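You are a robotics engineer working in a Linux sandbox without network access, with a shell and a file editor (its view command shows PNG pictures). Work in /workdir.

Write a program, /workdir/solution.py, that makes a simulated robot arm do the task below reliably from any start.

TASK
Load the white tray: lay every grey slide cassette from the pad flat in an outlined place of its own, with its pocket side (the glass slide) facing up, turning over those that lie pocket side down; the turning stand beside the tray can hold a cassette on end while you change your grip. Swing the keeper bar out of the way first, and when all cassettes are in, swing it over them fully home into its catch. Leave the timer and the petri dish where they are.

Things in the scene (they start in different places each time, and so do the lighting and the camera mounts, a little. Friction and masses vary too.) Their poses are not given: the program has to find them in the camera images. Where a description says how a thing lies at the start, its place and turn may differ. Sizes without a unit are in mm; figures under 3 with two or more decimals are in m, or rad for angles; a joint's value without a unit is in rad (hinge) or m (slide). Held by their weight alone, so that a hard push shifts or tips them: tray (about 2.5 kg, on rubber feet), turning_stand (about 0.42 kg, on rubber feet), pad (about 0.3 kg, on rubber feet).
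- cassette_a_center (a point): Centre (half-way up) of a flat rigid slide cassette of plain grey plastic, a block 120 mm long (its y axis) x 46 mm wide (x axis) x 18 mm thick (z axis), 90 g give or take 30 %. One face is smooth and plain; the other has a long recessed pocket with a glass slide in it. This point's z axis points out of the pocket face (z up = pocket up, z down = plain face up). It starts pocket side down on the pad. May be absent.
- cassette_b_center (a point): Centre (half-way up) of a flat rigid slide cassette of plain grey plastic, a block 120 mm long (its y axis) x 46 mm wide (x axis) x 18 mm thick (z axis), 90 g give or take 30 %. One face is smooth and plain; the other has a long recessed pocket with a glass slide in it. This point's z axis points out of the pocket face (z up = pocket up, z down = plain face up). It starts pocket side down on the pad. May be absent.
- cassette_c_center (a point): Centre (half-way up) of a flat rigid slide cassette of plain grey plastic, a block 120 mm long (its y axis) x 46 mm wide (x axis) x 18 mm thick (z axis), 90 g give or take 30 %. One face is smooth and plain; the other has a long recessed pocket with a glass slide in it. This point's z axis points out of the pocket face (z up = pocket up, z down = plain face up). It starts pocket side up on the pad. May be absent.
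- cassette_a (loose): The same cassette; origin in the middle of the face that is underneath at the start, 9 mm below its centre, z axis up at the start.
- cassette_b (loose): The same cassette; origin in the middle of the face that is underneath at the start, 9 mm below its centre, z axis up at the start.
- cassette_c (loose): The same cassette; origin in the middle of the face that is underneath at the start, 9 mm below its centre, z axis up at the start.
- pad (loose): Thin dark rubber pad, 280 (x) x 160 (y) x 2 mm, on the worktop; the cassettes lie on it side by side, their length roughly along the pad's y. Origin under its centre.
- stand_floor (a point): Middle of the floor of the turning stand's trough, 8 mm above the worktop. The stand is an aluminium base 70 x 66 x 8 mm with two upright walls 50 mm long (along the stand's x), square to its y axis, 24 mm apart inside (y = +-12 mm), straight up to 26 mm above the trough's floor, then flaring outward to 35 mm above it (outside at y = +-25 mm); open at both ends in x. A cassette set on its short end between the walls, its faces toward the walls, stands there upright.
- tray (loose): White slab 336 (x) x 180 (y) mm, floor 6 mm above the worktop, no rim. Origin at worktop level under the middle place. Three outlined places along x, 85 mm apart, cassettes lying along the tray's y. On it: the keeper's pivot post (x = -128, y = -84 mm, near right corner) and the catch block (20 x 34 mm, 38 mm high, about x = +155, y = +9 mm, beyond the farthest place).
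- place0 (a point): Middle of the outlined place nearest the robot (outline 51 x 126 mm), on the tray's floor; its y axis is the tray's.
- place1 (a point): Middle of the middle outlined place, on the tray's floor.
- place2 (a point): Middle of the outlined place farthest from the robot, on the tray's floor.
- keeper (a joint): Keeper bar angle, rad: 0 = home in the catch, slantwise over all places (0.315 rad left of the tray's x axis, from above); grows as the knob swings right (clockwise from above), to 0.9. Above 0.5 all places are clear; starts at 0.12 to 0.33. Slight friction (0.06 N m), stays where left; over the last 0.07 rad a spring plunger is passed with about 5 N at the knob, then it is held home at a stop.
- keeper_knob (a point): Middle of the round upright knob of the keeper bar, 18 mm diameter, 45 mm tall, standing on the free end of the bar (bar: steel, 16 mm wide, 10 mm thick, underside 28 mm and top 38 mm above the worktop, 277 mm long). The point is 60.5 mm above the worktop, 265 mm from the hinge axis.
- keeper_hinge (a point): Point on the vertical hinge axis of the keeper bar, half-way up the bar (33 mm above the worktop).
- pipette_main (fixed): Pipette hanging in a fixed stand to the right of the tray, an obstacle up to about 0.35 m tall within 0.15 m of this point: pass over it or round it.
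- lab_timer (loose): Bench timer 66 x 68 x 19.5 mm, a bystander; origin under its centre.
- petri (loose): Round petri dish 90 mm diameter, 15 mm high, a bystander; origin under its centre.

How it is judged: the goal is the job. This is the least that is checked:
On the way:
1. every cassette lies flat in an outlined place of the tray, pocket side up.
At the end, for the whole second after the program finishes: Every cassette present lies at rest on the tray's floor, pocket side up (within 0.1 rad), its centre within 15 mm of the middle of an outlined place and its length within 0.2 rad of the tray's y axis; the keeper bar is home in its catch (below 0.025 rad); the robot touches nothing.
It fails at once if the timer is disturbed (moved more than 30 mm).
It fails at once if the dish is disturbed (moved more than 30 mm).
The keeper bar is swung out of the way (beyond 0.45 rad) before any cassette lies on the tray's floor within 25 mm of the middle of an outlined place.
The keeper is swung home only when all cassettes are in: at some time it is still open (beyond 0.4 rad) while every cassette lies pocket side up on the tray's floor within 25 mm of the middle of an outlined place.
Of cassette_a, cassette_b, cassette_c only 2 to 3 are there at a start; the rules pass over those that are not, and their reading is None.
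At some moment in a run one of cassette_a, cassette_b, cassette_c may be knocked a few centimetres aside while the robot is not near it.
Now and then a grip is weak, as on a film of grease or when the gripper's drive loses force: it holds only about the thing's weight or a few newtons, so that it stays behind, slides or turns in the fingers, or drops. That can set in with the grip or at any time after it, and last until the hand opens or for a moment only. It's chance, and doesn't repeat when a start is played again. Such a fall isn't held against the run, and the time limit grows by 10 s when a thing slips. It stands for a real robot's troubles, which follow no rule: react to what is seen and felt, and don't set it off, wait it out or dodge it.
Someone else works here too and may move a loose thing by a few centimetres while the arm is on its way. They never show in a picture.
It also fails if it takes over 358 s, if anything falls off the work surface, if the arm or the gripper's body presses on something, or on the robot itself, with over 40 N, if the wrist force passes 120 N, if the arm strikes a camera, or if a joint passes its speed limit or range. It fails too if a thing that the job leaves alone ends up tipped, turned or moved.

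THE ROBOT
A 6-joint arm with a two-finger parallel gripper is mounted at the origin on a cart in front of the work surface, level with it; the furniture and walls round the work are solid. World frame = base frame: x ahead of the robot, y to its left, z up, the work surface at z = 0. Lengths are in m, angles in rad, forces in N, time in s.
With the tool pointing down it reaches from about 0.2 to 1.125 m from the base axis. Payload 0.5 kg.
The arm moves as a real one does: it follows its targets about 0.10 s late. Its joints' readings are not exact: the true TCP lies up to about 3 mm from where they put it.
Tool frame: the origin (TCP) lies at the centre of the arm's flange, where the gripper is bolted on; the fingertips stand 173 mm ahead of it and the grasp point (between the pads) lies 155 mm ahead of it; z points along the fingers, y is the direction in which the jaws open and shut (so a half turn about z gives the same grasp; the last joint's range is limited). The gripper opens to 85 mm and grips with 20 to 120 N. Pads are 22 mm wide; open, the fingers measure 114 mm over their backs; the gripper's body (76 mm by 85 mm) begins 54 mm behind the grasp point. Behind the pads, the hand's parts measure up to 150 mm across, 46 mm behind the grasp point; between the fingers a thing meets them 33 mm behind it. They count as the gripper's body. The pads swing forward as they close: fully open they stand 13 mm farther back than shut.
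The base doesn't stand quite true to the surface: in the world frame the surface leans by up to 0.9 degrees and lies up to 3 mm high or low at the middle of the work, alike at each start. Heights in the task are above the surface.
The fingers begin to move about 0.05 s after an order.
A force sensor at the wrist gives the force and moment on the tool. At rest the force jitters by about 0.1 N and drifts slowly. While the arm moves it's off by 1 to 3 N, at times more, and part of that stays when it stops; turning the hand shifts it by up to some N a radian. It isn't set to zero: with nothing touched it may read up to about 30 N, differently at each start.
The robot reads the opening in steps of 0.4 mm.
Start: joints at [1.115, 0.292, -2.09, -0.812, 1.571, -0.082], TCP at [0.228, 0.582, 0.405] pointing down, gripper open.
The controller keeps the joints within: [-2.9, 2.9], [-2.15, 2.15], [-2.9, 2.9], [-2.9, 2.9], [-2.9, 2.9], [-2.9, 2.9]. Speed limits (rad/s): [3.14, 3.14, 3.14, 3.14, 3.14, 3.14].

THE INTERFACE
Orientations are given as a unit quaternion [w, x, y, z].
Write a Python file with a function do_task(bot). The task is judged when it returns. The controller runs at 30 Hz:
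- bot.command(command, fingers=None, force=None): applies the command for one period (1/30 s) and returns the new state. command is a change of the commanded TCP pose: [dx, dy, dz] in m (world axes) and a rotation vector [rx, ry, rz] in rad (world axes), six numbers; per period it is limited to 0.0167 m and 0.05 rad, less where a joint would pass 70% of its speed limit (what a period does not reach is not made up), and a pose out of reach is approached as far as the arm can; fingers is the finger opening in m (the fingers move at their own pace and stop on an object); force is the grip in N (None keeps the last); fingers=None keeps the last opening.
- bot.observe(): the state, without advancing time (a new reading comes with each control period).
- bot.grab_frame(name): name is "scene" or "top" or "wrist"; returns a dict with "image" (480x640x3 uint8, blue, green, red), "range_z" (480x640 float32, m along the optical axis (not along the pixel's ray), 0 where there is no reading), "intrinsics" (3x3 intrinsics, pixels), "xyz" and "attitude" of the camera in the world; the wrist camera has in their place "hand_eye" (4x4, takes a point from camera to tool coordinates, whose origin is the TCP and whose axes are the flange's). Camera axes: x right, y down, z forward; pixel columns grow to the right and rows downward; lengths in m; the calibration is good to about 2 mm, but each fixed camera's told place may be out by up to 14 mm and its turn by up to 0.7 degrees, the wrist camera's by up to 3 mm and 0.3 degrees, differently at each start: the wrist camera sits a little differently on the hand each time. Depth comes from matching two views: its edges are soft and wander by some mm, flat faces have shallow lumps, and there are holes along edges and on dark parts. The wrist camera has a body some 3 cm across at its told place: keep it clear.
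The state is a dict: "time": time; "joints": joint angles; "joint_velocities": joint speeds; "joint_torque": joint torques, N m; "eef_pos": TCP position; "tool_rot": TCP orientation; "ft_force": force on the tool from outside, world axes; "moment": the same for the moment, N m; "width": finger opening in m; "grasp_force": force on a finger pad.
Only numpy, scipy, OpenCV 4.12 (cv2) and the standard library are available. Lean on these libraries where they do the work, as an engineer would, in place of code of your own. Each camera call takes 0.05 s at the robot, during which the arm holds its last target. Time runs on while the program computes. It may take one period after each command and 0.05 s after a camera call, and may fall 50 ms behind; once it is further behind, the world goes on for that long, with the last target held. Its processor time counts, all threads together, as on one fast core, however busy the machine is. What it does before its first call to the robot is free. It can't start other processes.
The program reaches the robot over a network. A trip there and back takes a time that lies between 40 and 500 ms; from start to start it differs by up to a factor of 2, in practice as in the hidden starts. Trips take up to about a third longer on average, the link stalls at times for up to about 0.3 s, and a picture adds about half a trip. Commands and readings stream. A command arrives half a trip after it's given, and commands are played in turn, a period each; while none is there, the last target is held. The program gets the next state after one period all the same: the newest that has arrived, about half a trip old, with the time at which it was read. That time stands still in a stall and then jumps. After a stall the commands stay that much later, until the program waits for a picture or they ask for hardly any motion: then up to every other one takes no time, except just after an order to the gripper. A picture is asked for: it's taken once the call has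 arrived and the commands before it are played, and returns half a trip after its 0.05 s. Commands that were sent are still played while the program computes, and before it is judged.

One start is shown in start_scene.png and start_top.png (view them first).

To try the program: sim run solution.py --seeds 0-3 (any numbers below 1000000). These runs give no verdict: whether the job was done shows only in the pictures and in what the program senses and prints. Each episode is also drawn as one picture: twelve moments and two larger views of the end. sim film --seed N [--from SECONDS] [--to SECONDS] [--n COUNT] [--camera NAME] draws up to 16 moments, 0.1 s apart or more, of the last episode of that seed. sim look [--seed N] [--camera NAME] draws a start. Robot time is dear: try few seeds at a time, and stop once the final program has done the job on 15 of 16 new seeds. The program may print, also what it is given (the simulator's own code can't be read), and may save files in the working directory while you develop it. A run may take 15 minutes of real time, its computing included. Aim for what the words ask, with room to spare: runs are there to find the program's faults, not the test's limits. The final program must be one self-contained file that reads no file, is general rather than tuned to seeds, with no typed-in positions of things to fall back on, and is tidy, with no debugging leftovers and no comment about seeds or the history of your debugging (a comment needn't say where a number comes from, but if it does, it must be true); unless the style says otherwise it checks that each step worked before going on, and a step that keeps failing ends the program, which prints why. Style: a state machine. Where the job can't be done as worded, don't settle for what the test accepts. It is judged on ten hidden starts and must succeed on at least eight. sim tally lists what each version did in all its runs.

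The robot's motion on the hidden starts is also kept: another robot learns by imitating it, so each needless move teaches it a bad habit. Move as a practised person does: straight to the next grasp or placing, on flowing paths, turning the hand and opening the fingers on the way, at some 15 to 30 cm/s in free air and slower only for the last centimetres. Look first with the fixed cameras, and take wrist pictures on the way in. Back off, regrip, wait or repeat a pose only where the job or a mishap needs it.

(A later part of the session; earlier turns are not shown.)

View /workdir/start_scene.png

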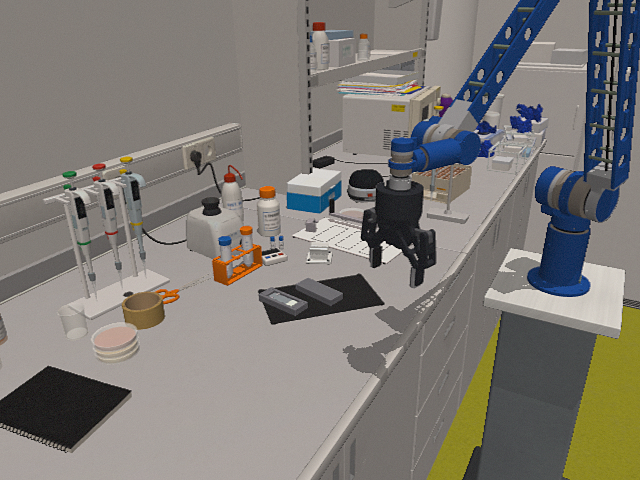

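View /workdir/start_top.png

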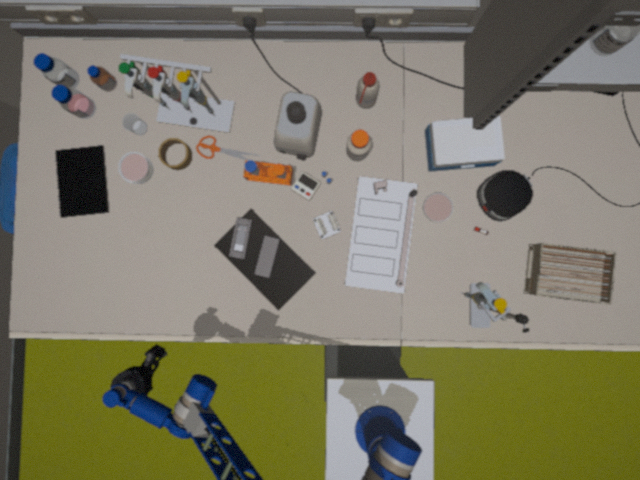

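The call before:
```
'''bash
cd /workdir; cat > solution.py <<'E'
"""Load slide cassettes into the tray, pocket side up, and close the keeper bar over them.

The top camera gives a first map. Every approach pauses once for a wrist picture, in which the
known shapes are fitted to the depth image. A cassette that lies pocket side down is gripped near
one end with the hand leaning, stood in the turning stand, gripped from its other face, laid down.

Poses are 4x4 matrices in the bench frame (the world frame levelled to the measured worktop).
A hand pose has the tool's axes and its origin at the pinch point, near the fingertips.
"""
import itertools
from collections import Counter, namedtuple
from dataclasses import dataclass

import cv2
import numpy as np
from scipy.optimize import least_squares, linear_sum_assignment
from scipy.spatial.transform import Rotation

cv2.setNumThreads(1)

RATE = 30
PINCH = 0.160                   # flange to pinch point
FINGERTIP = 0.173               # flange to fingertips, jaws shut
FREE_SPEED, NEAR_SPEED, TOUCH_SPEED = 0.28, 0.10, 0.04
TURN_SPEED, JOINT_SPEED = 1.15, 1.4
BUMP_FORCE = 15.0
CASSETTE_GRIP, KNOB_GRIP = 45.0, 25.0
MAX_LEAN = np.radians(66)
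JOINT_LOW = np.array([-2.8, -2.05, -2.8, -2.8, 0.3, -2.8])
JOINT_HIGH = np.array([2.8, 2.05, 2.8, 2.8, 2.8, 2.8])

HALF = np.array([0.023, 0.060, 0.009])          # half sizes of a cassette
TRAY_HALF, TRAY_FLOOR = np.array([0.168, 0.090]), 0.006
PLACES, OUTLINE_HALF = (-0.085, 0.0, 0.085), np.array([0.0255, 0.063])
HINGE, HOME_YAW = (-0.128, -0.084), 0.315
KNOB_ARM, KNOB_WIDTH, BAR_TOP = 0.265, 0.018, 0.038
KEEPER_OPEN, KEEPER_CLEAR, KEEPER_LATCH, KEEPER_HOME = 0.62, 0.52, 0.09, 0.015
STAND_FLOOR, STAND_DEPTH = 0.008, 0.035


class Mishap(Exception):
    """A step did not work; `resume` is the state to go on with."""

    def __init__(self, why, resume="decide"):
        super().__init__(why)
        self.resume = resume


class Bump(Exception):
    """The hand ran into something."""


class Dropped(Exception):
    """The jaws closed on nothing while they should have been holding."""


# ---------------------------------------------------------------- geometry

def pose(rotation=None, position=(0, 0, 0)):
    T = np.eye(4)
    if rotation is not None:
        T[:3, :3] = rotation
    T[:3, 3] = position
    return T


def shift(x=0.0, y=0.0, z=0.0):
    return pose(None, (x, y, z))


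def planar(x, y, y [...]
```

        self.grey = cv2.cvtColor(frame["image"], cv2.COLOR_BGR2GRAY)
        self.brightness = self.grey[::step, ::step]
        z = self.depth[::step, ::step]
        v, u = np.indices(z.shape) * step
        self.valid = z > 0
        self.points = apply(camera, self.unproject(u, v, z))

    def unproject(self, u, v, z):
        K = self.K
        return np.stack([(u - K[0, 2]) / K[0, 0] * z, (v - K[1, 2]) / K[1, 1] * z, z], -1)

    def project(self, points):
        """Pixel column, pixel row and depth of the points, and whether they are in the picture."""
        p = apply(inv(self.camera), points)
        z = np.maximum(p[..., 2], 1e-3)
        u, v = (np.rint(p[..., i] / z * self.K[i, i] + self.K[i, 2]).astype(int) for i in (0, 1))
        rows, columns = self.depth.shape
        inside = (u >= 0) & (u < columns) & (v >= 0) & (v < rows)
        return np.clip(u, 0, columns - 1), np.clip(v, 0, rows - 1), z, inside

    def grey_at(self, points):
        u, v, _, _ = self.project(points)
        return self.grey[v, u].astype(np.float32)

    def level(self, usable, tolerances):
        """Fit the worktop, move the cloud so that it lies at z = 0, and return that correction."""
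        points = self.points[usable & self.valid & (np.abs(self.points[..., 2]) < 0.05)]
        points = thin(points, 3000)
        if len(points) < 300:
            return np.eye(4)
        middle = points.mean(0)
        design = np.c_[points[:, :2] - middle[:2], np.ones(len(points))]
        plane = np.array([0, 0, np.median(points[:, 2])])
        for tolerance in tolerances:
            near = design * (np.abs(points[:, 2] - design @ plane) < tolerance)[:, None]
            plane = np.linalg.solve(near.T @ near + np.diag([0.05, 0.05, 1e-6]), near.T @ points[:, 2])
        correction = (shift(*middle[:2]) @ twist([0, 0, 0, -plane[1], plane[0], 0])
                      @ shift(-middle[0], -middle[1], -plane[2]))
        self.camera, self.points = correction @ self.camera, apply(correction, self.points)
        return correction

    def find_normals(self):
        """Add surface normals, and drop the smeared points that trail behind edges."""
        known = self.valid.astype(np.float32)
        share = cv2.blur(known, (3, 3))
        smooth = cv2.blur(self.points.astype(np.float32) * known[..., None], (3, 3))
        smooth /= np.maximum(share, 0.1)[..., None]
        normals = np.cross(cv2.Sobel(smooth, -1, 0, 1), cv2.Sobel(smooth, -1, 1, 0))
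        self.normals = normals / (np.linalg.norm(normals, axis=2, keepdims=True) + 1e-12)
        rays = self.camera[:3, 3] - self.points
        self.range = np.linalg.norm(rays, axis=2) + 1e-9
        self.valid &= (np.einsum("ijk,ijk->ij", self.normals, rays) > 0.2 * self.range) & (share > 0.5)


def thin(rows, most):
    return rows[np.linspace(0, len(rows) - 1, most).astype(int)] if len(rows) > most else rows


def robust_fit(residuals, count):
    """Parameters, from zero, that bring most of the residuals (m) to zero; they move only on evidence."""
    def in_mm(x):
        return np.r_[residuals(x) * 1000, x * 100]
    return least_squares(in_mm, np.zeros(count), loss="cauchy", f_scale=1.2, x_scale=0.01,
                         ftol=1e-3, max_nfev=15).x


def camera_offset(frame, opening):
    """How far the wrist camera sits from its told place, from the finger pads in its picture."""
    view = View(frame, shift(z=-PINCH) @ frame["hand_eye"], 1)
    pads = [Box(shift(0, side * (opening / 2 + 0.0035), fingertip(opening) - 0.01875),
                np.array([0.011, 0.0035, 0.01875])) for side in (-1, 1)]
    points = view.points[view.valid & (view.points[..., 2] < 0.01)]
    points = thin(points[box_distance(points, pads) < 0.006], 2500)
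    offset = np.zeros(3)
    for band in (0.006, 0.003, 0.002):
        near = points + offset
        near = near[(np.abs(box_distance(near, pads)) < band) & (np.abs(near[:, 1]) < opening / 2 + band + 0.001)]
        offset += robust_fit(lambda x: box_distance(near + x, pads), 3)
    return shift(*np.clip(offset, -0.005, 0.005))


def fit_on_bench(points, boxes, start):
    """Refine the place and turn of a shape that stands on the worktop."""
    def residuals(x):
        local = apply(inv(start @ planar(*x)), points)
        return np.minimum(box_distance(local, boxes), points[:, 2])
    return start @ planar(*robust_fit(residuals, 3))


def locate_tray(view, guess):
    points = view.points[view.valid & (view.points[..., 2] < 0.026)]
    heights = HeightMap(points, guess[:2, 3], 0.285, 0.004)
    score, tray = heights.find(TRAY_SLAB, yaw_of(guess) + np.arange(-6, 7) * 0.035, TRAY_FLOOR, 0.02)
    if score < 0.12:
        return None
    points = points[points[:, 2] < TRAY_FLOOR + 0.002]
    for band in (0.010, 0.004):
        rim = np.max(np.abs(apply(inv(tray), points)[:, :2]) - TRAY_HALF, 1)
        tray = fit_on_bench(thin(points[np.abs(rim) < band], 1200), TRAY_SLAB, tray)
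    return tray


def measure_keeper(points, tray, tolerance):
    """The keeper's angle from the points on top of its bar, or None if it is not in view."""
    local = apply(inv(tray @ planar(*HINGE, HOME_YAW)), points[np.abs(points[:, 2] - BAR_TOP) < tolerance])
    radius, angle = np.hypot(local[:, 0], local[:, 1]), -np.arctan2(local[:, 1], local[:, 0])
    on_bar = (radius > 0.07) & (radius < 0.245) & (angle > -0.1) & (angle < 1.0)
    radius, angle = radius[on_bar], angle[on_bar]
    trials = np.arange(-0.02, 0.93, 0.01)
    hits = np.abs(angle - trials[:, None]) * radius < 0.010
    hits = hits[np.argmax(hits.sum(1))]
    if hits.sum() < 25:
        return None
    return float(np.average(angle[hits], weights=radius[hits] ** 2))


def locate_stand(view, guess):
    points = view.points[view.valid & (view.points[..., 2] < 0.048)]
    heights = HeightMap(points, guess[:2, 3], 0.125, 0.0025)
    score, stand = heights.find(STAND, yaw_of(guess) + np.arange(-6, 7) * 0.09, 0.035, 0.004)
    if score < 0.1:
        return None
    for band in (0.008, 0.003):
        near = points[(box_distance(apply(inv(stand), points), STAND) < band) & (points[:, 2] > 0.003)]
        if len(near) < 150:
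            return None
        stand = fit_on_bench(thin(near, 700), STAND, stand)
    walls = apply(inv(stand), near[near[:, 2] > 0.015])
    walls = walls[np.abs(box_distance(walls, STAND)) < 0.002]
    both_seen = all(np.sum(side * walls[:, 1] > 0) > 25 for side in (-1, 1))
    return stand if both_seen and np.ptp(walls[:, 0]) > 0.038 else None


def skin_depths(view, cassettes, points, normals):
    """How far the seen surface lies under points of each cassette pose; NaN where it can't be seen."""
    turn = cassettes[:, :3, :3].transpose(0, 2, 1)
    points = points @ turn + cassettes[:, None, :3, 3]
    rays = view.camera[:3, 3] - points
    standoff = np.sum(rays * (normals @ turn), 2)
    u, v, z, inside = view.project(points)
    measured = view.depth[v, u]
    seen = inside & (measured > 0) & (standoff > 0.2 * np.linalg.norm(rays, axis=2))
    return np.where(seen, (measured - z) / z * standoff, np.nan)


def support(view, cassettes):
    """Per cassette pose, how many skin points the picture confirms and how many it sees through."""
    under = skin_depths(view, cassettes, SKIN, SKIN_NORMALS)
    allowed = np.where(over_pocket(SKIN), 0.0075, 0.003)
    return np.sum((under > -0.003) & (under < allowed), 1), np.sum(under >= allowed, 1)


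def largest_face(points, normals):
    """The points of the largest flat face in a cluster, and a frame on it (z out of the face)."""
    sample, sample_normals = thin(points, 600), thin(normals, 600)
    seeds, seed_normals = thin(sample, 40), thin(sample_normals, 40)
    level = np.abs(seed_normals @ sample.T - np.sum(seed_normals * seeds, 1)[:, None]) < 0.005
    votes = level & (seed_normals @ sample_normals.T > 0.94)
    best = np.argmax(votes.sum(1))
    face = sample[votes[best]]
    for _ in range(2):
        centre = face.mean(0)
        axes = np.linalg.eigh((face - centre).T @ (face - centre))[1]
        normal = axes[:, 0] * np.copysign(1, axes[:, 0] @ seed_normals[best])
        flat = (np.abs((sample - centre) @ normal) < 0.004) & (sample_normals @ normal > 0.9)
        face = sample[flat] if flat.sum() > 5 else face
    centre = centre + normal * np.percentile((face - centre) @ normal, 75)
    on_face = np.abs((points - centre) @ normal + 0.001) < 0.0035
    return on_face, pose(np.c_[axes[:, 2], np.cross(normal, axes[:, 2]), normal], centre)


def cassette_guesses(points, face):
    """Cassette poses that lay one of its faces on the patch: centred, or flush with a corner."""
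    (x, y), size, degrees = cv2.minAreaRect(apply(inv(face), points)[:, :2].astype(np.float32))
    patch = face @ planar(x, y, np.radians(degrees))
    guesses = []
    for order in itertools.permutations(range(3)):
        axes = np.eye(3)[list(order)]
        axes[:, 0] *= np.linalg.det(axes)
        half = HALF[list(order)]
        slack = half[:2] - np.array(size) / 2
        offsets = [(0.0,) if abs(s) < 0.002 else (-s, s) for s in slack]
        guesses += [patch @ pose(axes, (dx, dy, -half[2])) for dx, dy in itertools.product(*offsets)]
    return guesses


def fit_cassette(points, start):
    local = apply(inv(start), points)
    near = np.abs(box_distance(local, [Box(np.eye(4), HALF)])) < 0.005
    local = thin(local[near & ~over_pocket(local)], 600)
    return start @ twist(robust_fit(lambda x: box_distance(local, [Box(twist(x), HALF)]), 6))


def stands_alone(view, cassette):
    """False if the best seen broad face goes on well past a cassette's outline."""
    side = np.sign(apply(inv(cassette), view.camera[:3, 3])[2])
    ring = np.vstack([lattice((-0.029, 0.029), np.linspace(-0.05, 0.05, 10), [side * HALF[2]]),
                      lattice(np.linspace(-0.018, 0.018, 8), (-0.067, 0.067), [side * HALF[2]])])
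    under = skin_depths(view, cassette[None], ring, np.array([[0, 0, side]]))[0]
    return np.mean(np.abs(under) < 0.003) < 0.45


def detect_cassettes(view, candidates, expected):
    """Poses of the cassettes, lying any way up, among the candidate pixels."""
    found, remaining = [], candidates.copy()
    for _ in range(10):
        _, labels, stats, _ = cv2.connectedComponentsWithStats(remaining.astype(np.uint8), connectivity=4)
        areas = stats[1:, cv2.CC_STAT_AREA]
        if len(areas) == 0 or areas.max() < 80:
            break
        cluster = labels == 1 + np.argmax(areas)
        points = view.points[cluster]
        on_face, face = largest_face(points, view.normals[cluster])
        if on_face.sum() < 40:
            remaining &= ~cluster
            continue
        guesses = np.array(expected + cassette_guesses(points[on_face], face))
        confirmed, refuted = support(view, guesses)
        score = confirmed - 2.0 * refuted
        score[:len(expected)] += 4
        sample = thin(points[on_face], 60)
        for i, guess in enumerate(guesses):
            sunk = guess[2, 3] - np.abs(guess[2, :3]) @ HALF < -0.005
            if sunk or (i < len(expected) and np.mean(box_distance(sample, [Box(guess, HALF)]) < 0.003) < 0.3):
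                score[i] = -np.inf
        explained = on_face
        if score.max() > 15:
            cassette = fit_cassette(view.points[remaining], guesses[np.argmax(score)])
            (confirmed,), (refuted,) = support(view, cassette[None])
            apart = all(box_distance(apply(cassette, SKIN), [Box(other, HALF)]).min() > -0.004 for other in found)
            if confirmed > 40 and refuted < 0.12 * confirmed and apart and stands_alone(view, cassette):
                found.append(cassette)
                remaining[remaining] = box_distance(view.points[remaining], [Box(cassette, HALF)]) > 0.004
                continue
        remaining[cluster] = ~explained
    return found


def pocket_side(view, cassette):
    """+1 or -1 for the side of the pose's z axis that the pocket is on; 0 if the picture can't tell."""
    eye = apply(inv(cassette), view.camera[:3, 3])
    side = np.sign(eye[2])
    if abs(eye[2]) - HALF[2] < 0.33 * np.linalg.norm(eye):
        return 0
    middle = lattice(np.linspace(-0.008, 0.008, 5), np.linspace(-0.034, 0.034, 16), [side * HALF[2]])
    under = skin_depths(view, cassette[None], middle, np.array([[0, 0, side]]))[0]
    under = under[np.abs(under) < 0.008]
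    if len(under) < 25:
        return 0
    return side if np.median(under) > 0.0014 else -side


# ---------------------------------------------------------------- what is where

@dataclass(eq=False)
class Cassette:
    pose: np.ndarray            # centre; z out of the pocket if face_known
    face_known: bool = True
    lost: bool = False


class Scene:
    """The program's belief about the bench, first taken from the top camera."""

    def __init__(self, frame):
        view = View(frame, quaternion_pose(frame["attitude"], frame["xyz"]), 1)
        ahead = (view.points[..., 0] > 0.3) & (np.hypot(view.points[..., 0], view.points[..., 1]) < 1.0)
        view.level(ahead, (0.03, 0.015, 0.008, 0.005, 0.004))
        points = view.points[view.valid & (view.points[..., 0] > 0.2) & (view.points[..., 2] < 0.45)]
        self.clutter = HeightMap(points, (0.6, 0.0), 0.75, 0.004)
        self.tray = self.survey_tray(view)
        self.keeper = measure_keeper(points, self.tray, 0.014)
        heights = HeightMap(points, self.tray[:2, 3], 0.4, 0.004)
        heights.erase(moved(self.tray, TRAY_SLAB), 0.005, -1.0)
        score, self.stand = heights.find(STAND, np.arange(-15, 15) * np.pi / 30, 0.06, 0.004)
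        if self.keeper is None or score < 0.2:
            raise Mishap("the top camera shows no keeper bar or no turning stand", "survey")
        self.cassettes = self.survey_cassettes(view, points)
        self.clutter.erase(moved(self.tray, TRAY_SLAB) + self.obstacles(), 0.014, 0.0)
        tall = np.where(self.clutter.height > 0.012, self.clutter.height, 0)
        self.clutter.height = cv2.dilate(cv2.morphologyEx(tall, cv2.MORPH_CLOSE, np.ones((3, 3))), np.ones((5, 5)))
        self.registered = False

    def survey_tray(self, view):
        grid = self.clutter
        grey = view.grey_at(grid.centres(TRAY_FLOOR))
        lines = cv2.morphologyEx(grey, cv2.MORPH_BLACKHAT, np.ones((3, 3)))
        lines = cv2.GaussianBlur(np.minimum(lines, 30), (0, 0), 0.8)
        reach = int(0.14 / grid.cell)

        def outlines(yaw):
            template = np.zeros((2 * reach + 1, 2 * reach + 1), np.uint8)
            for x in PLACES:
                place = Box(planar(0, 0, yaw) @ shift(x), np.r_[OUTLINE_HALF, 0])
                corners = grid.polygon(place, np.full(2, -reach * grid.cell))
                cv2.polylines(template, [corners], True, 255, 1, cv2.LINE_AA, 4)
            return cv2.GaussianBlur(template.astype(np.float32), (0, 0), 0.8)

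        _, tray = grid.best_match(lines, outlines, np.arange(-15, 16) * 0.07, cv2.TM_CCOEFF)
        score, tray = grid.best_match(lines, outlines, yaw_of(tray) + np.arange(-3, 4) * 0.015, cv2.TM_CCOEFF)
        if score <= 0:
            raise Mishap("the top camera shows no tray", "survey")
        return tray

    def survey_cassettes(self, view, points):
        """Cassette-sized blocks with the dark pad round them; the slide makes a pocket side bright."""
        heights = HeightMap(points, self.stand[:2, 3], 0.44, 0.004)
        grey = view.grey_at(heights.centres(0.0))
        dark = (grey < 0.4 * np.median(grey)) & (np.abs(heights.height) < 0.01)
        pad = cv2.morphologyEx(dark.astype(np.uint8), cv2.MORPH_OPEN, np.ones((3, 3)))
        heights.height[cv2.dilate(pad, np.ones((31, 31))) == 0] = -1
        block = [slab(HALF[0], HALF[1], 0.02)]
        cassettes = []
        while len(cassettes) < 3:
            score, spot = heights.find(block, np.arange(24) * np.pi / 24, 0.04, 0.008)
            if score < 0.4:
                break
            heights.erase(moved(spot, block), 0.004, 0.0)
            along = np.linspace(-0.035, 0.035, 15)
            middle, rim = (view.grey_at(apply(spot, lattice(xs, along, [0.02]))).mean()
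                           for xs in ((-0.004, 0.004), (-0.017, 0.017)))
            ends = view.grey_at(apply(spot, lattice((-0.008, 0, 0.008), (-0.05, 0.05), [0.02]))).mean()
            centre = spot @ shift(z=0.002 + HALF[2])
            cassettes.append(Cassette(centre if middle > 1.15 * max(rim, ends) else centre @ FLIP))
        if len(cassettes) < 2:
            raise Mishap("the top camera shows fewer than two cassettes", "survey")
        return cassettes

    def keeper_frame(self, angle):
        return self.tray @ planar(*HINGE, HOME_YAW - angle)

    def fixtures(self):
        return moved(self.tray, TRAY_FITTINGS) + moved(self.keeper_frame(self.keeper), KEEPER) + moved(self.stand, STAND)

    def cassette_boxes(self, without=None):
        return [Box(c.pose, HALF) for c in self.cassettes if c is not without and not c.lost]

    def obstacles(self, without=None):
        return self.fixtures() + self.cassette_boxes(without)

    def is_placed(self, cassette):
        local = inv(self.tray) @ cassette.pose
        off = min(np.hypot(local[0, 3] - x, local[1, 3]) for x in PLACES)
        return (cassette.face_known and not cassette.lost and off < 0.006 and abs(local[0, 1]) < 0.07
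                and local[2, 2] > np.cos(0.06) and abs(local[2, 3] - TRAY_FLOOR - HALF[2]) < 0.004)

    def waiting(self):
        return [c for c in self.cassettes if not self.is_placed(c)]

    def update_tray(self, view):
        tray = locate_tray(view, self.tray)
        if tray is None:
            return False
        change = tray @ inv(self.tray)
        riders = [c for c in self.cassettes if self.is_placed(c)]
        if not self.registered:
            # The first close look shows how far the top camera's whole map is off.
            offset = tray[:2, 3] - self.tray[:2, 3]
            change, riders, self.registered = shift(*offset), self.cassettes, True
            self.stand = change @ self.stand
            self.clutter.corner = self.clutter.corner + offset
        for cassette in riders:
            cassette.pose = change @ cassette.pose
        self.tray = tray
        return True

    def update_keeper(self, view):
        level = view.valid & (view.normals[..., 2] > 0.7)
        angle = measure_keeper(view.points[level], self.tray, 0.003)
        if angle is not None:
            self.keeper = angle
        return angle is not None

    def update_stand(self, view):
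        stand = locate_stand(view, self.stand)
        if stand is not None:
            self.stand = stand
        return stand is not None

    def update_cassettes(self, view):
        """Match the cassettes in the picture to the known ones; returns those that were seen."""
        z = view.points[..., 2]
        candidates = view.valid & (z > 0.0095) & (z < 0.3) & (view.range < 0.55)
        points = view.points[candidates]
        nearest = np.min([np.linalg.norm(points - c.pose[:3, 3], axis=1) - 0.3 * c.lost for c in self.cassettes], 0)
        candidates[candidates] = ((nearest < 0.16) & (box_distance(points, self.fixtures()) > 0.003)
                                  & (points[:, 2] > self.clutter.at(points) - 1 * (self.clutter.at(points) < 0.04)))
        found = detect_cassettes(view, candidates, [c.pose for c in self.cassettes if not c.lost])
        if not found:
            return []
        gaps = np.array([[distance(c.pose, T) for T in found] for c in self.cassettes])
        lost = np.array([[c.lost] for c in self.cassettes])
        cost = np.minimum(np.where(lost, 0.05 + 0.1 * gaps, gaps), 0.12)
        seen = []
        for i, j in zip(*linear_sum_assignment(cost)):
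            if cost[i, j] >= 0.12:
                continue
            cassette, T = self.cassettes[i], found[j]
            side, agreement = pocket_side(view, T), T[:3, 2] @ cassette.pose[:3, 2]
            cassette.face_known = side != 0 or (cassette.face_known and not cassette.lost and abs(agreement) > 0.7)
            cassette.pose = T if (side or agreement) > 0 else T @ FLIP
            cassette.lost = False
            seen.append(cassette)
        return seen

    def clearance(self, hands, opening, boxes, held=None):
        """Per hand pose, the least gap from hand, wrist and load to things, and to what they lie on."""
        spheres = hand_spheres(opening)
        if held is not None:
            spheres = np.vstack([spheres, np.c_[apply(held, CASSETTE_EDGES), np.zeros(len(CASSETTE_EDGES))]])
        centres = spheres[:, :3] @ hands[:, :3, :3].transpose(0, 2, 1) + hands[:, None, :3, 3]
        wrist = np.nan_to_num(solve_arm(hands)[1])
        centres = np.concatenate([centres, wrist, wrist.mean(1, keepdims=True)], 1)
        radii = np.r_[spheres[:, 3], [0.05] * 3]
        ground = self.clutter.at(centres)
        for dx, dy in ((1, 0), (-1, 0), (0, 1), (0, -1)):
            ground = np.maximum(ground, self.clutter.at(centres + np.outer(radii, (dx, dy, 0))))
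        floor = np.minimum(centres[..., 2] - ground, box_distance(centres, moved(self.tray, TRAY_SLAB)))
        return np.min(box_distance(centres, boxes) - radii, 1), np.min(floor - radii, 1)


# ---------------------------------------------------------------- planning

Grasp = namedtuple("Grasp", "hand width penalty")       # hand pose in the cassette's frame
Target = namedtuple("Target", "pose in_stand penalty")  # where the cassette is to be left
Plan = namedtuple("Plan", "cost cassette grasp target pick put pick_opening put_opening")
Leg = namedtuple("Leg", "pose speed fingers", defaults=(FREE_SPEED, None))


def all_grasps():
    """Grips across the width or, for a cassette on its edge, across the thickness."""
    styles = [(0, 0.0, 0.0), (0, 0.025, 0.6), (0, 0.045, 1.2),      # lean, offset along the length, penalty
              (35, 0.028, 0.3), (35, 0.045, 1.0), (25, 0.028, 0.9), (45, 0.028, 0.7), (45, 0.045, 1.4)]
    grasps = []
    for (jaw, face), side, end, turn, (degrees, offset, penalty) in itertools.product(
            ((0, 2), (2, 0)), (-1, 1), (-1, 1), (-1, 1), styles):
        if offset == 0 and end < 0:
            continue
        lean, width = np.radians(degrees), 2 * HALF[jaw]
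        out, along, y = side * np.eye(3)[face], end * np.eye(3)[1], turn * np.eye(3)[jaw]
        z = -np.cos(lean) * out - np.sin(lean) * along
        corner = fingertip(width) * np.cos(lean) + 0.011 * np.sin(lean)
        height = max(corner + 0.0035 - HALF[face], HALF[face] - 0.012)
        hand = pose(np.c_[np.cross(y, z), y, z], offset * along + height * out)
        grasps.append(Grasp(hand, width, penalty + 1.5 * (jaw == 2)))
    return grasps


GRASPS = all_grasps()


def targets_for(scene, cassette, grasp):
    """The places that the cassette can reach pocket up in this grip, and the stand."""
    wrist = apply(grasp.hand, np.array([0, 0, -PINCH]))
    targets = []
    if cassette.face_known and wrist[2] > 0.1:
        # An upright hand fills the far place, where a leaning one would come near the knob.
        upright = wrist[2] > 0.95 * PINCH
        targets += [Target(scene.tray @ planar(x, 0, yaw, TRAY_FLOOR + HALF[2]), False, -8 * x * upright)
                    for x in PLACES for yaw in (0, np.pi)]
    up = np.copysign(1, wrist[1])
    on_end = pose([[1, 0, 0], [0, 0, -up], [0, up, 0]], (0, 0, STAND_FLOOR + HALF[1]))
    blind = (on_end @ grasp.hand)[2, 0] > 0.2       # with the camera above the hand the stand is hidden
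    return targets + [Target(scene.stand @ planar(0, 0, yaw) @ on_end, True, 4.0 + 2.0 * blind) for yaw in (0, np.pi)]


def best_opening(scene, hands, width, boxes):
    """(gap, jaw opening) that leaves the fingers most room at these poses."""
    best = (-np.inf, None)
    for play in (0.022, 0.014, 0.009, 0.006):
        gap, floor = scene.clearance(hands, width + play, boxes)
        if floor.min() > 0.001 and gap.min() > best[0] + 0.0005:
            best = (gap.min(), width + play)
        if best[0] > 0.008:
            break
    return best


def room_to_grip(scene, cassette, at, grasp):
    hands = np.array([at @ grasp.hand @ shift(z=-back) for back in (0, 0.012, 0.03)])
    return best_opening(scene, hands, grasp.width, scene.obstacles(cassette) + [Box(at, HALF)])


def room_to_put(scene, cassette, grasp, target):
    others = scene.cassette_boxes(cassette) if target.in_stand else scene.obstacles(cassette)
    column = np.vstack([apply(shift(z=z) @ target.pose, CASSETTE_EDGES) for z in (0, 0.015, 0.03)])
    if box_distance(column, others).min() < 0.003:
        return -np.inf, None
    return room_to_grip(scene, cassette, target.pose, grasp)


def plan_move(scene, hand, cassettes, held=None):
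    """The cheapest grip and target with room for the hand; `held` fixes the grip. None if there is none."""
    options = [(c, g, t) for c in cassettes for g in ([held] if held else GRASPS)
               if held or -(c.pose @ g.hand)[2, 2] > np.cos(MAX_LEAN) for t in targets_for(scene, c, g)]
    picks = np.array([hand if held else c.pose @ g.hand for c, g, _ in options])
    puts = np.array([t.pose @ g.hand for _, g, t in options])
    now, at_pick, at_put = (solve_arm(hands)[0] for hands in (hand[None], picks, puts))
    costs = (np.abs(at_pick - now) + np.abs(at_put - at_pick)) @ [1, 1, 1, 0.5, 0.5, 0.5]
    costs += [g.penalty + t.penalty for _, g, t in options]
    costs[~(reachable(puts) & (reachable(picks) | bool(held)))] = np.inf
    best, pick_room = None, {}
    for i in np.argsort(costs):
        if costs[i] >= (best.cost if best else np.inf):
            break
        cassette, grasp, target = options[i]
        key = (id(cassette), id(grasp))
        if key not in pick_room:
            pick_room[key] = (np.inf, None) if held else room_to_grip(scene, cassette, cassette.pose, grasp)
        pick_gap, pick_opening = pick_room[key]
        if pick_gap < 0.001:
            continue
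        put_gap, put_opening = room_to_put(scene, cassette, grasp, target)
        cost = costs[i] + sum(600 * max(0.004 - gap, 0) for gap in (pick_gap, put_gap))
        if put_gap >= 0.001 and (best is None or cost < best.cost):
            best = Plan(cost, cassette, grasp, target, picks[i], puts[i], pick_opening, put_opening)
    return best


def route(scene, start, goal, opening, cassette=None, held=None):
    """Legs to the goal: straight if that is clear, else the lowest arch that is."""
    a, b = hand_coordinates(start), hand_coordinates(goal)
    line = a + np.linspace(0, 1, 13)[:, None] * (b - a)
    boxes, best = scene.obstacles(cassette), (-np.inf, None)
    for level in np.r_[0, np.arange(0.0, 0.2, 0.025) + min(a[2], b[2]) + 0.025]:
        path = line.copy()
        knots = [0, 3, 9, 12]
        path[knots[1:3], 2] = np.maximum(line[knots[1:3], 2], level)
        path[:, 2] = np.interp(np.arange(13), knots, path[knots, 2])
        hands = hand_poses(path)
        gaps = np.minimum(*scene.clearance(hands, opening, boxes, held))
        wanted = np.minimum(0.025, np.min([min(gaps[end], 0.004) + 0.2 * np.linalg.norm(line[:, :3] - line[end, :3], axis=1)
                                           for end in (0, -1)], 0))
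        spare = np.min((gaps - wanted)[1:-1])
        if spare > best[0] + 0.002 or spare >= 0:
            best = (spare, hands[knots[1:]])
        if spare >= 0:
            break
    return [Leg(T) for T in best[1]]


def pick_lookout(plan):
    """Just short of the grip; an upright hand stays back a little so that the camera sees past it."""
    upright = -plan.pick[2, 2] > 0.95
    return plan.pick @ shift(-0.02 * upright, 0, -0.06)


def put_lookout(plan):
    """Above the target, high enough for the cassette to swing down freely should it turn in the grip."""
    x, y, z, yaw, lean, roll = hand_coordinates(plan.put)
    if plan.target.in_stand:
        return hand_poses([x + 0.02 * np.cos(yaw), y + 0.02 * np.sin(yaw), z + STAND_DEPTH + 0.025,
                           yaw, max(lean, 0), roll])
    return hand_poses([x, y, HALF[1] + abs(plan.grasp.hand[1, 3]) + 0.028, yaw, lean, roll])


def overview(spot, yaw, height):
    """An upright hand whose camera has the spot in the middle of the field that the fingers leave free."""
    bearing = np.arctan2(spot[1], spot[0])
    yaw = bearing + np.clip(wrap(yaw - bearing), -2.5, 2.5)
    return hand_poses([spot[0] - 0.05 * np.cos(yaw), spot[1] - 0.05 * np.sin(yaw), height, yaw, 0, 0])


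# ---------------------------------------------------------------- the arm

class Arm:
    """Smooth, force-watched motion of the pinch point, the gripper, and the wrist camera."""

    def __init__(self, bot):
        self.bot, self.state = bot, bot.observe()
        self.bench = np.eye(4)                  # bench frame in the world
        self.command = self.flange()            # commanded TCP pose in the world
        self.opening = self.state["width"]
        self.holding = None                     # width of the thing in the jaws
        self.exit = []                          # legs that lead clear of the last contact
        self.camera_fix = camera_offset(bot.grab_frame("wrist"), self.opening)

    def flange(self):
        return quaternion_pose(self.state["tool_rot"], self.state["eef_pos"])

    def to_hand(self, flange):
        return inv(self.bench) @ flange @ shift(z=PINCH)

    @property
    def hand(self):
        return self.to_hand(self.command)

    @property
    def free_pose(self):
        return self.exit[-1].pose if self.exit else self.hand

    def step(self, hand=None, fingers=None, force=None):
        change = np.zeros(6)
        if hand is not None:
            flange = self.bench @ hand @ shift(z=-PINCH)
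            turn = Rotation.from_matrix(flange[:3, :3] @ self.command[:3, :3].T).as_rotvec()
            change, self.command = np.r_[flange[:3, 3] - self.command[:3, 3], turn], flange
        self.state = self.bot.command(change, fingers, force)

    def hold(self, seconds, until=lambda: False):
        for _ in range(round(seconds * RATE)):
            if until():
                return True
            self.step()
        return until()

    def trajectory(self, legs):
        """Hand coordinates per period with the corners rounded, and the finger orders by period."""
        poses = np.array([self.hand] + [leg.pose for leg in legs])
        joints = solve_arm(poses)[0]
        if np.isnan(joints).any():
            raise Mishap("a pose is out of reach")
        flanges = poses @ shift(z=-PINCH)
        times = np.cumsum([0] + [
            max(distance(poses[i], poses[i + 1]) / leg.speed, distance(flanges[i], flanges[i + 1]) / 0.33,
                angle_between(poses[i], poses[i + 1]) / TURN_SPEED,
                np.abs(joints[i + 1] - joints[i]).max() / JOINT_SPEED, 1e-3) for i, leg in enumerate(legs)])
        window = np.hanning(14)[1:-1]
        ticks = np.arange(2 - len(window), np.ceil(times[-1] * RATE) + len(window)) / RATE
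        knots = np.array([hand_coordinates(T) for T in poses])
        path = np.column_stack([np.convolve(np.interp(ticks, times, column), window / window.sum(), "valid")
                                for column in knots.T])
        orders = {int(t * RATE) + len(window) // 2: leg.fingers for t, leg in zip(times, legs) if leg.fingers}
        return path, orders

    def move(self, legs, limit=BUMP_FORCE):
        """Follow the legs in one flowing motion; raises Bump or Dropped after stopping."""
        path, orders = self.trajectory(self.exit + legs)
        if self.exit and self.holding is None:
            self.hold(1.5, lambda: self.state["width"] > self.opening - 0.004)
        self.exit = []
        resting = self.state["ft_force"].copy()
        for i, hand in enumerate(hand_poses(path)):
            self.opening = orders.get(i, self.opening)
            self.step(hand, orders.get(i))
            if np.linalg.norm(self.state["ft_force"] - resting) > limit:
                self.back_off(path[:i + 1])
                raise Bump
            if self.holding and self.state["width"] < self.holding - 0.008:
                where = self.to_hand(self.flange())
                for j in np.cumsum(np.linspace(1, 0, 9)[1:-1]):
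                    self.step(hand_poses([np.interp(i + j, np.arange(len(path)), column) for column in path.T]))
                self.holding = None
                raise Dropped(where)

    def back_off(self, path):
        """Retrace the path to 15 mm before the point where the hand was when it felt the contact."""
        stuck = self.to_hand(self.flange())[:3, 3]
        gaps = np.linalg.norm(path[:, :3] - stuck, axis=1)
        before = np.flatnonzero(gaps[:np.argmin(gaps)] > 0.015)
        for hand in hand_poses(path[before[-1] if len(before) else 0:])[::-1]:
            self.step(hand)

    def grip(self, width, force):
        """Close the jaws; True if they stop on something of this width."""
        self.step(fingers=0.0, force=force)
        readings = {}

        def stopped():
            readings[self.state["time"]] = self.state["width"]
            last = list(readings.values())[-3:]
            return len(last) == 3 and np.ptp(last) < 0.0005 and last[-1] < width + 0.003

        self.hold(2.0, stopped)
        self.holding = width if abs(self.state["width"] - width) < 0.004 else None
        return self.holding is not None

    def release(self, opening, exit_legs):
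        """Order the jaws open; the next move waits for them and leaves along the exit legs."""
        self.step(fingers=opening)
        self.opening, self.holding, self.exit = opening, None, exit_legs

    def look(self, scene):
        """A wrist picture at rest, levelled on the worktop and with the hand itself masked out."""
        self.hold(0.1)
        frame = self.bot.grab_frame("wrist")
        self.state = self.bot.observe()
        if np.abs(self.state["joint_velocities"]).max() > 0.03:
            self.hold(1.0, lambda: np.abs(self.state["joint_velocities"]).max() < 0.02)
        self.command = self.flange()
        view = View(frame, self.hand @ self.camera_fix @ shift(z=-PINCH) @ frame["hand_eye"], 2)
        x, y, z = np.moveaxis(apply(inv(self.hand), view.points), 2, 0)
        jaw = self.state["width"] / 2
        fingers = (z < 0.018) & (np.abs(x + 0.003) < 0.018) & (np.abs(np.abs(y) - jaw - 0.02) < 0.0215)
        view.valid &= ~fingers & (z > -0.032)
        view.find_normals()
        off_tray = np.max(np.abs(apply(inv(scene.tray), view.points)[..., :2]) - TRAY_HALF, 2) > 0.03
        bare = off_tray & (view.range < 0.6) & (view.normals[..., 2] > 0.9)
        if bare.any():
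            bare &= view.brightness > 0.5 * np.percentile(view.brightness[bare], 85)
        self.bench = self.bench @ inv(view.level(bare, (0.008, 0.004, 0.002, 0.0012, 0.0012)))
        return view


# ---------------------------------------------------------------- the job

class Job:
    """The state machine: each state is a method that returns the name of the next."""

    TRIES, TIME_LIMIT = 6, 330.0

    def __init__(self, bot):
        self.bot, self.arm = bot, Arm(bot)
        self.scene = self.plan = None
        self.mishaps = Counter()

    def run(self):
        state = "survey"
        while state != "done":
            try:
                state = getattr(self, state)()
            except Mishap as mishap:
                print(f"{self.arm.state['time']:.1f} s, {state}: {mishap}")
                self.mishaps[state] += 1
                if self.mishaps[state] >= self.TRIES:
                    return self.give_up(f"{state} keeps failing: {mishap}")
                state = mishap.resume
            if state != "done" and self.arm.state["time"] > self.TIME_LIMIT:
                return self.give_up("out of time")
        print(f"Done after {self.arm.state['time']:.1f} s: {len(self.scene.cassettes)} cassettes in, keeper home.")

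    def give_up(self, why):
        print("Stopped:", why)
        if self.arm.exit:
            self.arm.move([], np.inf)

    def travel(self, goal, opening=None):
        """Go to a pose in free air, setting the jaws on the way."""
        arm = self.arm
        if arm.holding:
            legs = route(self.scene, arm.free_pose, goal, arm.holding, self.plan.cassette, inv(self.plan.grasp.hand))
        else:
            legs = route(self.scene, arm.free_pose, goal, opening)
            legs[0] = legs[0]._replace(fingers=opening)
        try:
            arm.move(legs)
        except Bump:
            arm.exit = [Leg(shift(z=0.04) @ arm.hand, NEAR_SPEED)]
            raise Mishap("bumped into something on the way", "carry" if arm.holding else "decide") from None

    def survey(self):
        self.scene = Scene(self.bot.grab_frame("top"))
        return "decide"

    def decide(self):
        scene = self.scene
        if any(c.lost for c in scene.cassettes):
            return "search"
        if not scene.waiting():
            return "inspect"
        if scene.keeper < KEEPER_CLEAR:
            return "open_keeper"
        self.plan = plan_move(scene, self.arm.free_pose, scene.waiting())
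        if self.plan is None:
            raise Mishap("no cassette has room for the fingers", "search")
        return "reach"

    # -- the keeper

    def knob_pose(self, angle, above=0.0):
        return self.scene.keeper_frame(angle) @ shift(KNOB_ARM, 0, 0.064 + above) @ FLIP

    def look_at_tray(self, resume):
        view = self.arm.look(self.scene)
        if not (self.scene.update_tray(view) and self.scene.update_keeper(view)):
            raise Mishap("the tray and its keeper are not in view", resume)
        return view

    def swing_keeper(self, end):
        """Grip the knob and lead it round the hinge; the last bit into the catch goes slowly."""
        arm, start = self.arm, self.scene.keeper
        self.travel_to_knob(start)
        gripped = arm.grip(KNOB_WIDTH, KNOB_GRIP)
        reached = start
        if gripped:
            angles = np.linspace(start, end, int(abs(end - start) / 0.03) + 2)[1:]
            legs = [Leg(self.knob_pose(a), 0.15 if a > KEEPER_LATCH else TOUCH_SPEED) for a in angles]
            try:
                arm.move(legs)
                arm.hold(0.1)
                reached = end
            except (Bump, Dropped):
                gripped = False
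                reached = HOME_YAW - wrap(yaw_of(arm.hand) - yaw_of(self.scene.tray))
        self.scene.keeper = reached if gripped else min(reached, start)
        arm.release(0.045, [Leg(shift(z=0.045) @ arm.hand, 0.18)])
        return gripped

    def travel_to_knob(self, angle):
        arm, above = self.arm, self.knob_pose(angle, 0.04)
        try:
            arm.move(route(self.scene, arm.hand, above, arm.opening) + [Leg(self.knob_pose(angle), NEAR_SPEED)])
        except Bump:
            arm.exit = [Leg(shift(z=0.03) @ arm.hand, NEAR_SPEED)]
            raise Mishap("bumped on the way to the knob") from None

    def open_keeper(self):
        self.travel(self.knob_pose(self.scene.keeper, 0.06) @ shift(-0.015), 0.045)
        self.look_at_tray("decide")
        if self.scene.keeper < KEEPER_CLEAR and not self.swing_keeper(KEEPER_OPEN):
            raise Mishap("the knob did not come along")
        return "decide"

    def view_whole_tray(self):
        spot = apply(self.scene.tray, np.array([0.01, -0.04, 0]))
        self.travel(overview(spot, yaw_of(self.scene.keeper_frame(self.scene.keeper)), 0.19), 0.05)
        seen = self.scene.update_cassettes(self.look_at_tray("decide"))
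        for cassette in self.scene.cassettes:
            cassette.lost = cassette not in seen
        if self.scene.waiting():
            raise Mishap("a cassette is not in its place")

    def inspect(self):
        self.view_whole_tray()
        return "done" if self.scene.keeper < KEEPER_HOME else "close_keeper"

    def close_keeper(self):
        self.swing_keeper(-0.004)
        self.view_whole_tray()
        if self.scene.keeper >= KEEPER_HOME:
            raise Mishap(f"the keeper stands at {self.scene.keeper:.3f} rad", "close_keeper")
        return "done"

    # -- the cassettes

    def reach(self):
        """Go to just short of the planned grip, look, and plan it afresh from what is seen."""
        scene, arm, aimed = self.scene, self.arm, self.plan
        self.travel(pick_lookout(aimed), aimed.pick_opening)
        if aimed.cassette not in scene.update_cassettes(arm.look(scene)):
            aimed.cassette.lost = True
            raise Mishap("the cassette is not where it was")
        if scene.is_placed(aimed.cassette):
            return "decide"
        self.plan = plan_move(scene, arm.hand, [aimed.cassette])
        if self.plan is None:
            raise Mishap("no room for the fingers at this cassette")
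        if distance(self.plan.pick, aimed.pick) > 0.06 or angle_between(self.plan.pick, aimed.pick) > 0.7:
            raise Mishap("the cassette needs another grip", "reach")
        return "grasp"

    def grasp(self):
        arm, plan = self.arm, self.plan
        try:
            arm.move([Leg(plan.pick @ shift(z=-0.034), 0.15, plan.pick_opening),
                      Leg(plan.pick @ shift(z=-0.008), NEAR_SPEED), Leg(plan.pick, TOUCH_SPEED)])
        except Bump:
            raise Mishap("the fingers bumped on the way in") from None
        if not arm.grip(plan.grasp.width, CASSETTE_GRIP):
            arm.release(plan.pick_opening, [Leg(plan.pick @ shift(z=-0.034), NEAR_SPEED)])
            raise Mishap("the jaws did not close on the cassette")
        in_stand = np.linalg.norm((plan.pick - self.scene.stand)[:2, 3]) < 0.06
        arm.exit = [Leg(shift(z=STAND_DEPTH + 0.015 if in_stand else 0.035) @ arm.hand, 0.15)]
        return "carry"

    def lose(self, where):
        """Note that the cassette left the jaws with the hand at `where`."""
        cassette = self.plan.cassette
        if distance(where, self.plan.pick) > 0.06:
            cassette.pose, cassette.lost = shift(*where[:2, 3], HALF[2]), True
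        self.arm.release(0.07, [Leg(shift(z=0.01) @ self.arm.hand, NEAR_SPEED)])
        return Mishap("the cassette slipped out of the jaws")

    def carry(self):
        """Bring the cassette above its target, and see both the target and how it sits in the jaws."""
        scene, arm, aimed = self.scene, self.arm, self.plan
        cassette = aimed.cassette
        try:
            self.travel(put_lookout(aimed))
        except Dropped as dropped:
            raise self.lose(*dropped.args) from None
        view = arm.look(scene)
        if arm.state["width"] < arm.holding - 0.008:
            raise self.lose(arm.hand)
        cassette.pose = arm.hand @ inv(aimed.grasp.hand)
        if aimed.target.in_stand:
            target_seen = scene.update_stand(view)
        else:
            target_seen = scene.update_tray(view)
        if cassette not in scene.update_cassettes(view) or not target_seen:
            raise Mishap("can't make out the cassette in the jaws and its target", "carry")
        held = aimed.grasp._replace(hand=inv(cassette.pose) @ arm.hand)
        plan = plan_move(scene, arm.hand, [cassette], held)
        if plan is None:
            raise Mishap("nowhere to put the cassette", "carry")
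        self.plan = plan._replace(pick=aimed.pick)
        if (plan.target.in_stand != aimed.target.in_stand or distance(plan.put, aimed.put) > 0.06
                or angle_between(plan.put, aimed.put) > 0.25):
            raise Mishap("the cassette turned in the jaws or its target moved", "carry")
        return "set_down"

    def set_down(self):
        arm, plan = self.arm, self.plan
        entry = STAND_DEPTH + 0.012 if plan.target.in_stand else 0.028
        try:
            arm.move([Leg(shift(z=entry) @ plan.put, 0.18), Leg(shift(z=0.008) @ plan.put, NEAR_SPEED),
                      Leg(shift(z=0.0005) @ plan.put, TOUCH_SPEED)])
        except Bump:
            raise Mishap("the cassette bumped on the way down", "carry") from None
        except Dropped:
            print("The cassette slipped out of the jaws just above its target.")
        arm.hold(0.07)
        plan.cassette.pose = plan.target.pose
        arm.release(plan.put_opening, [Leg(arm.hand @ shift(z=-0.03), 0.18)])
        return "decide"

    def search(self):
        """Look down on where the missing cassettes were last, then on the bench round about."""
        scene = self.scene
        wanted = [c for c in scene.cassettes if c.lost] or scene.waiting()
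        spot = wanted[0].pose[:3, 3]
        for dx, dy, height in ((0, 0, 0.2), (-0.1, 0, 0.28), (0, 0.15, 0.28), (0.12, 0, 0.28), (0, -0.15, 0.28)):
            self.travel(overview(spot + (dx, dy, 0), yaw_of(self.arm.hand), height), 0.08)
            view = self.arm.look(scene)
            if wanted[0] in scene.update_cassettes(view):
                return "decide"
        raise Mishap("a cassette can't be found")


def do_task(bot):
    Job(bot).run()
E
cat > t1.py <<'E'
import pickle,glob,time,cv2,numpy as np
from solution import *
def draw(im,view,boxes,col,sc=1,off=(0,0)):
    for T,h in boxes:
        c=lattice((-1,1),(-1,1),(-1,1));P=apply(T,c*h)
        if np.allclose(T[2,3],0): P[:,2]=np.maximum(P[:,2],0)
        p=apply(inv(view.camera),P)
        if (p[:,2]<.02).any(): continue
        uv=((p[:,:2]/p[:,2:]*view.K[0,0]+view.K[:2,2]-off+.5)*sc-.5)*16
        for i in range(8):
            for j in range(i):
                if (c[i]!=c[j]).sum()==1: cv2.line(im,tuple(uv[i].astype(int)),tuple(uv[j].astype(int)),col,1,cv2.LINE_AA,4)
def drawscene(im,view,s,**k):
    draw(im,view,s.fixtures()+moved(s.tray,TRAY_SLAB),(0,200,0),**k)
    draw(im,view,[Box(s.tray@shift(x,0,.006),np.r_[OUTLINE_HALF,0]) for x in PLACES],(0,200,255),**k)
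    for c in s.cassettes: draw(im,view,[Box(c.pose,HALF)],(255,0,255) if not c.face_known or c.lost else (0,0,255) if (view.camera[:3,3]-c.pose[:3,3])@c.pose[:3,2]>0 else (255,100,0),**k)
if __name__=='__main__':
  A=[]
  for p in sorted(glob.glob('data/c*')):
    d=pickle.load(open(p,'rb'));f=d['top'];t=time.time();o=camera_offset(d['wrist'],.0855)[:3,3];t1=time.time()
    s=Scene(f);print(p,(o*1e3).round(1),round(t1-t,2),round(time.time()-t1,2),s.keeper,s.tray[:2,3],s.stand[:2,3],len(s.cassettes))
    view=View(f,quaternion_pose(f['attitude'],f['xyz']),1);view.level((view.points[...,0]>.3)&(np.hypot(view.points[...,0],view.points[...,1])<1),(0.03, 0.015, 0.008, 0.005, 0.004))
    im=cv2.resize(f['image'][140:340,190:490],None,fx=2.2,fy=2.2,interpolation=cv2.INTER_CUBIC);drawscene(im,view,s,sc=2.2,off=(190,140));A.append(im)
  cv2.imwrite('/tmp/a.png',np.vstack([np.hstack(A[:3]),np.hstack(A[3:6])]))
E
OMP_NUM_THREADS=1 python3 t1.py
```

View /tmp/a.png

```text
data/c0_868.pkl [-1.1 -0.3  0.4] 0.04 0.63 0.2292582473024732 [0.534 0.038] [0.466 0.19 ] 2
data/c1_863.pkl [ 1.1 -1.2 -0.6] 0.03 0.61 0.1848988591300149 [0.534 0.05 ] [0.518 0.306] 2
data/c2_867.pkl [ 1.4 -0.6  3. ] 0.03 0.58 0.2830504120632551 [ 0.59  -0.018] [0.522 0.202] 3
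data/c3_865.pkl [0.4 1.8 3.4] 0.02 0.58 0.19732750841572708 [0.518 0.078] [0.462 0.266] 3
data/c4_900.pkl [-1.4 -0.2  1.7] 0.02 0.61 0.12916705591356542 [0.53 0.05] [0.542 0.238] 2
data/c5_902.pkl [-3.  -1.   1.6] 0.03 0.63 0.16445357920699774 [ 0.562 -0.03 ] [0.446 0.126] 2
```

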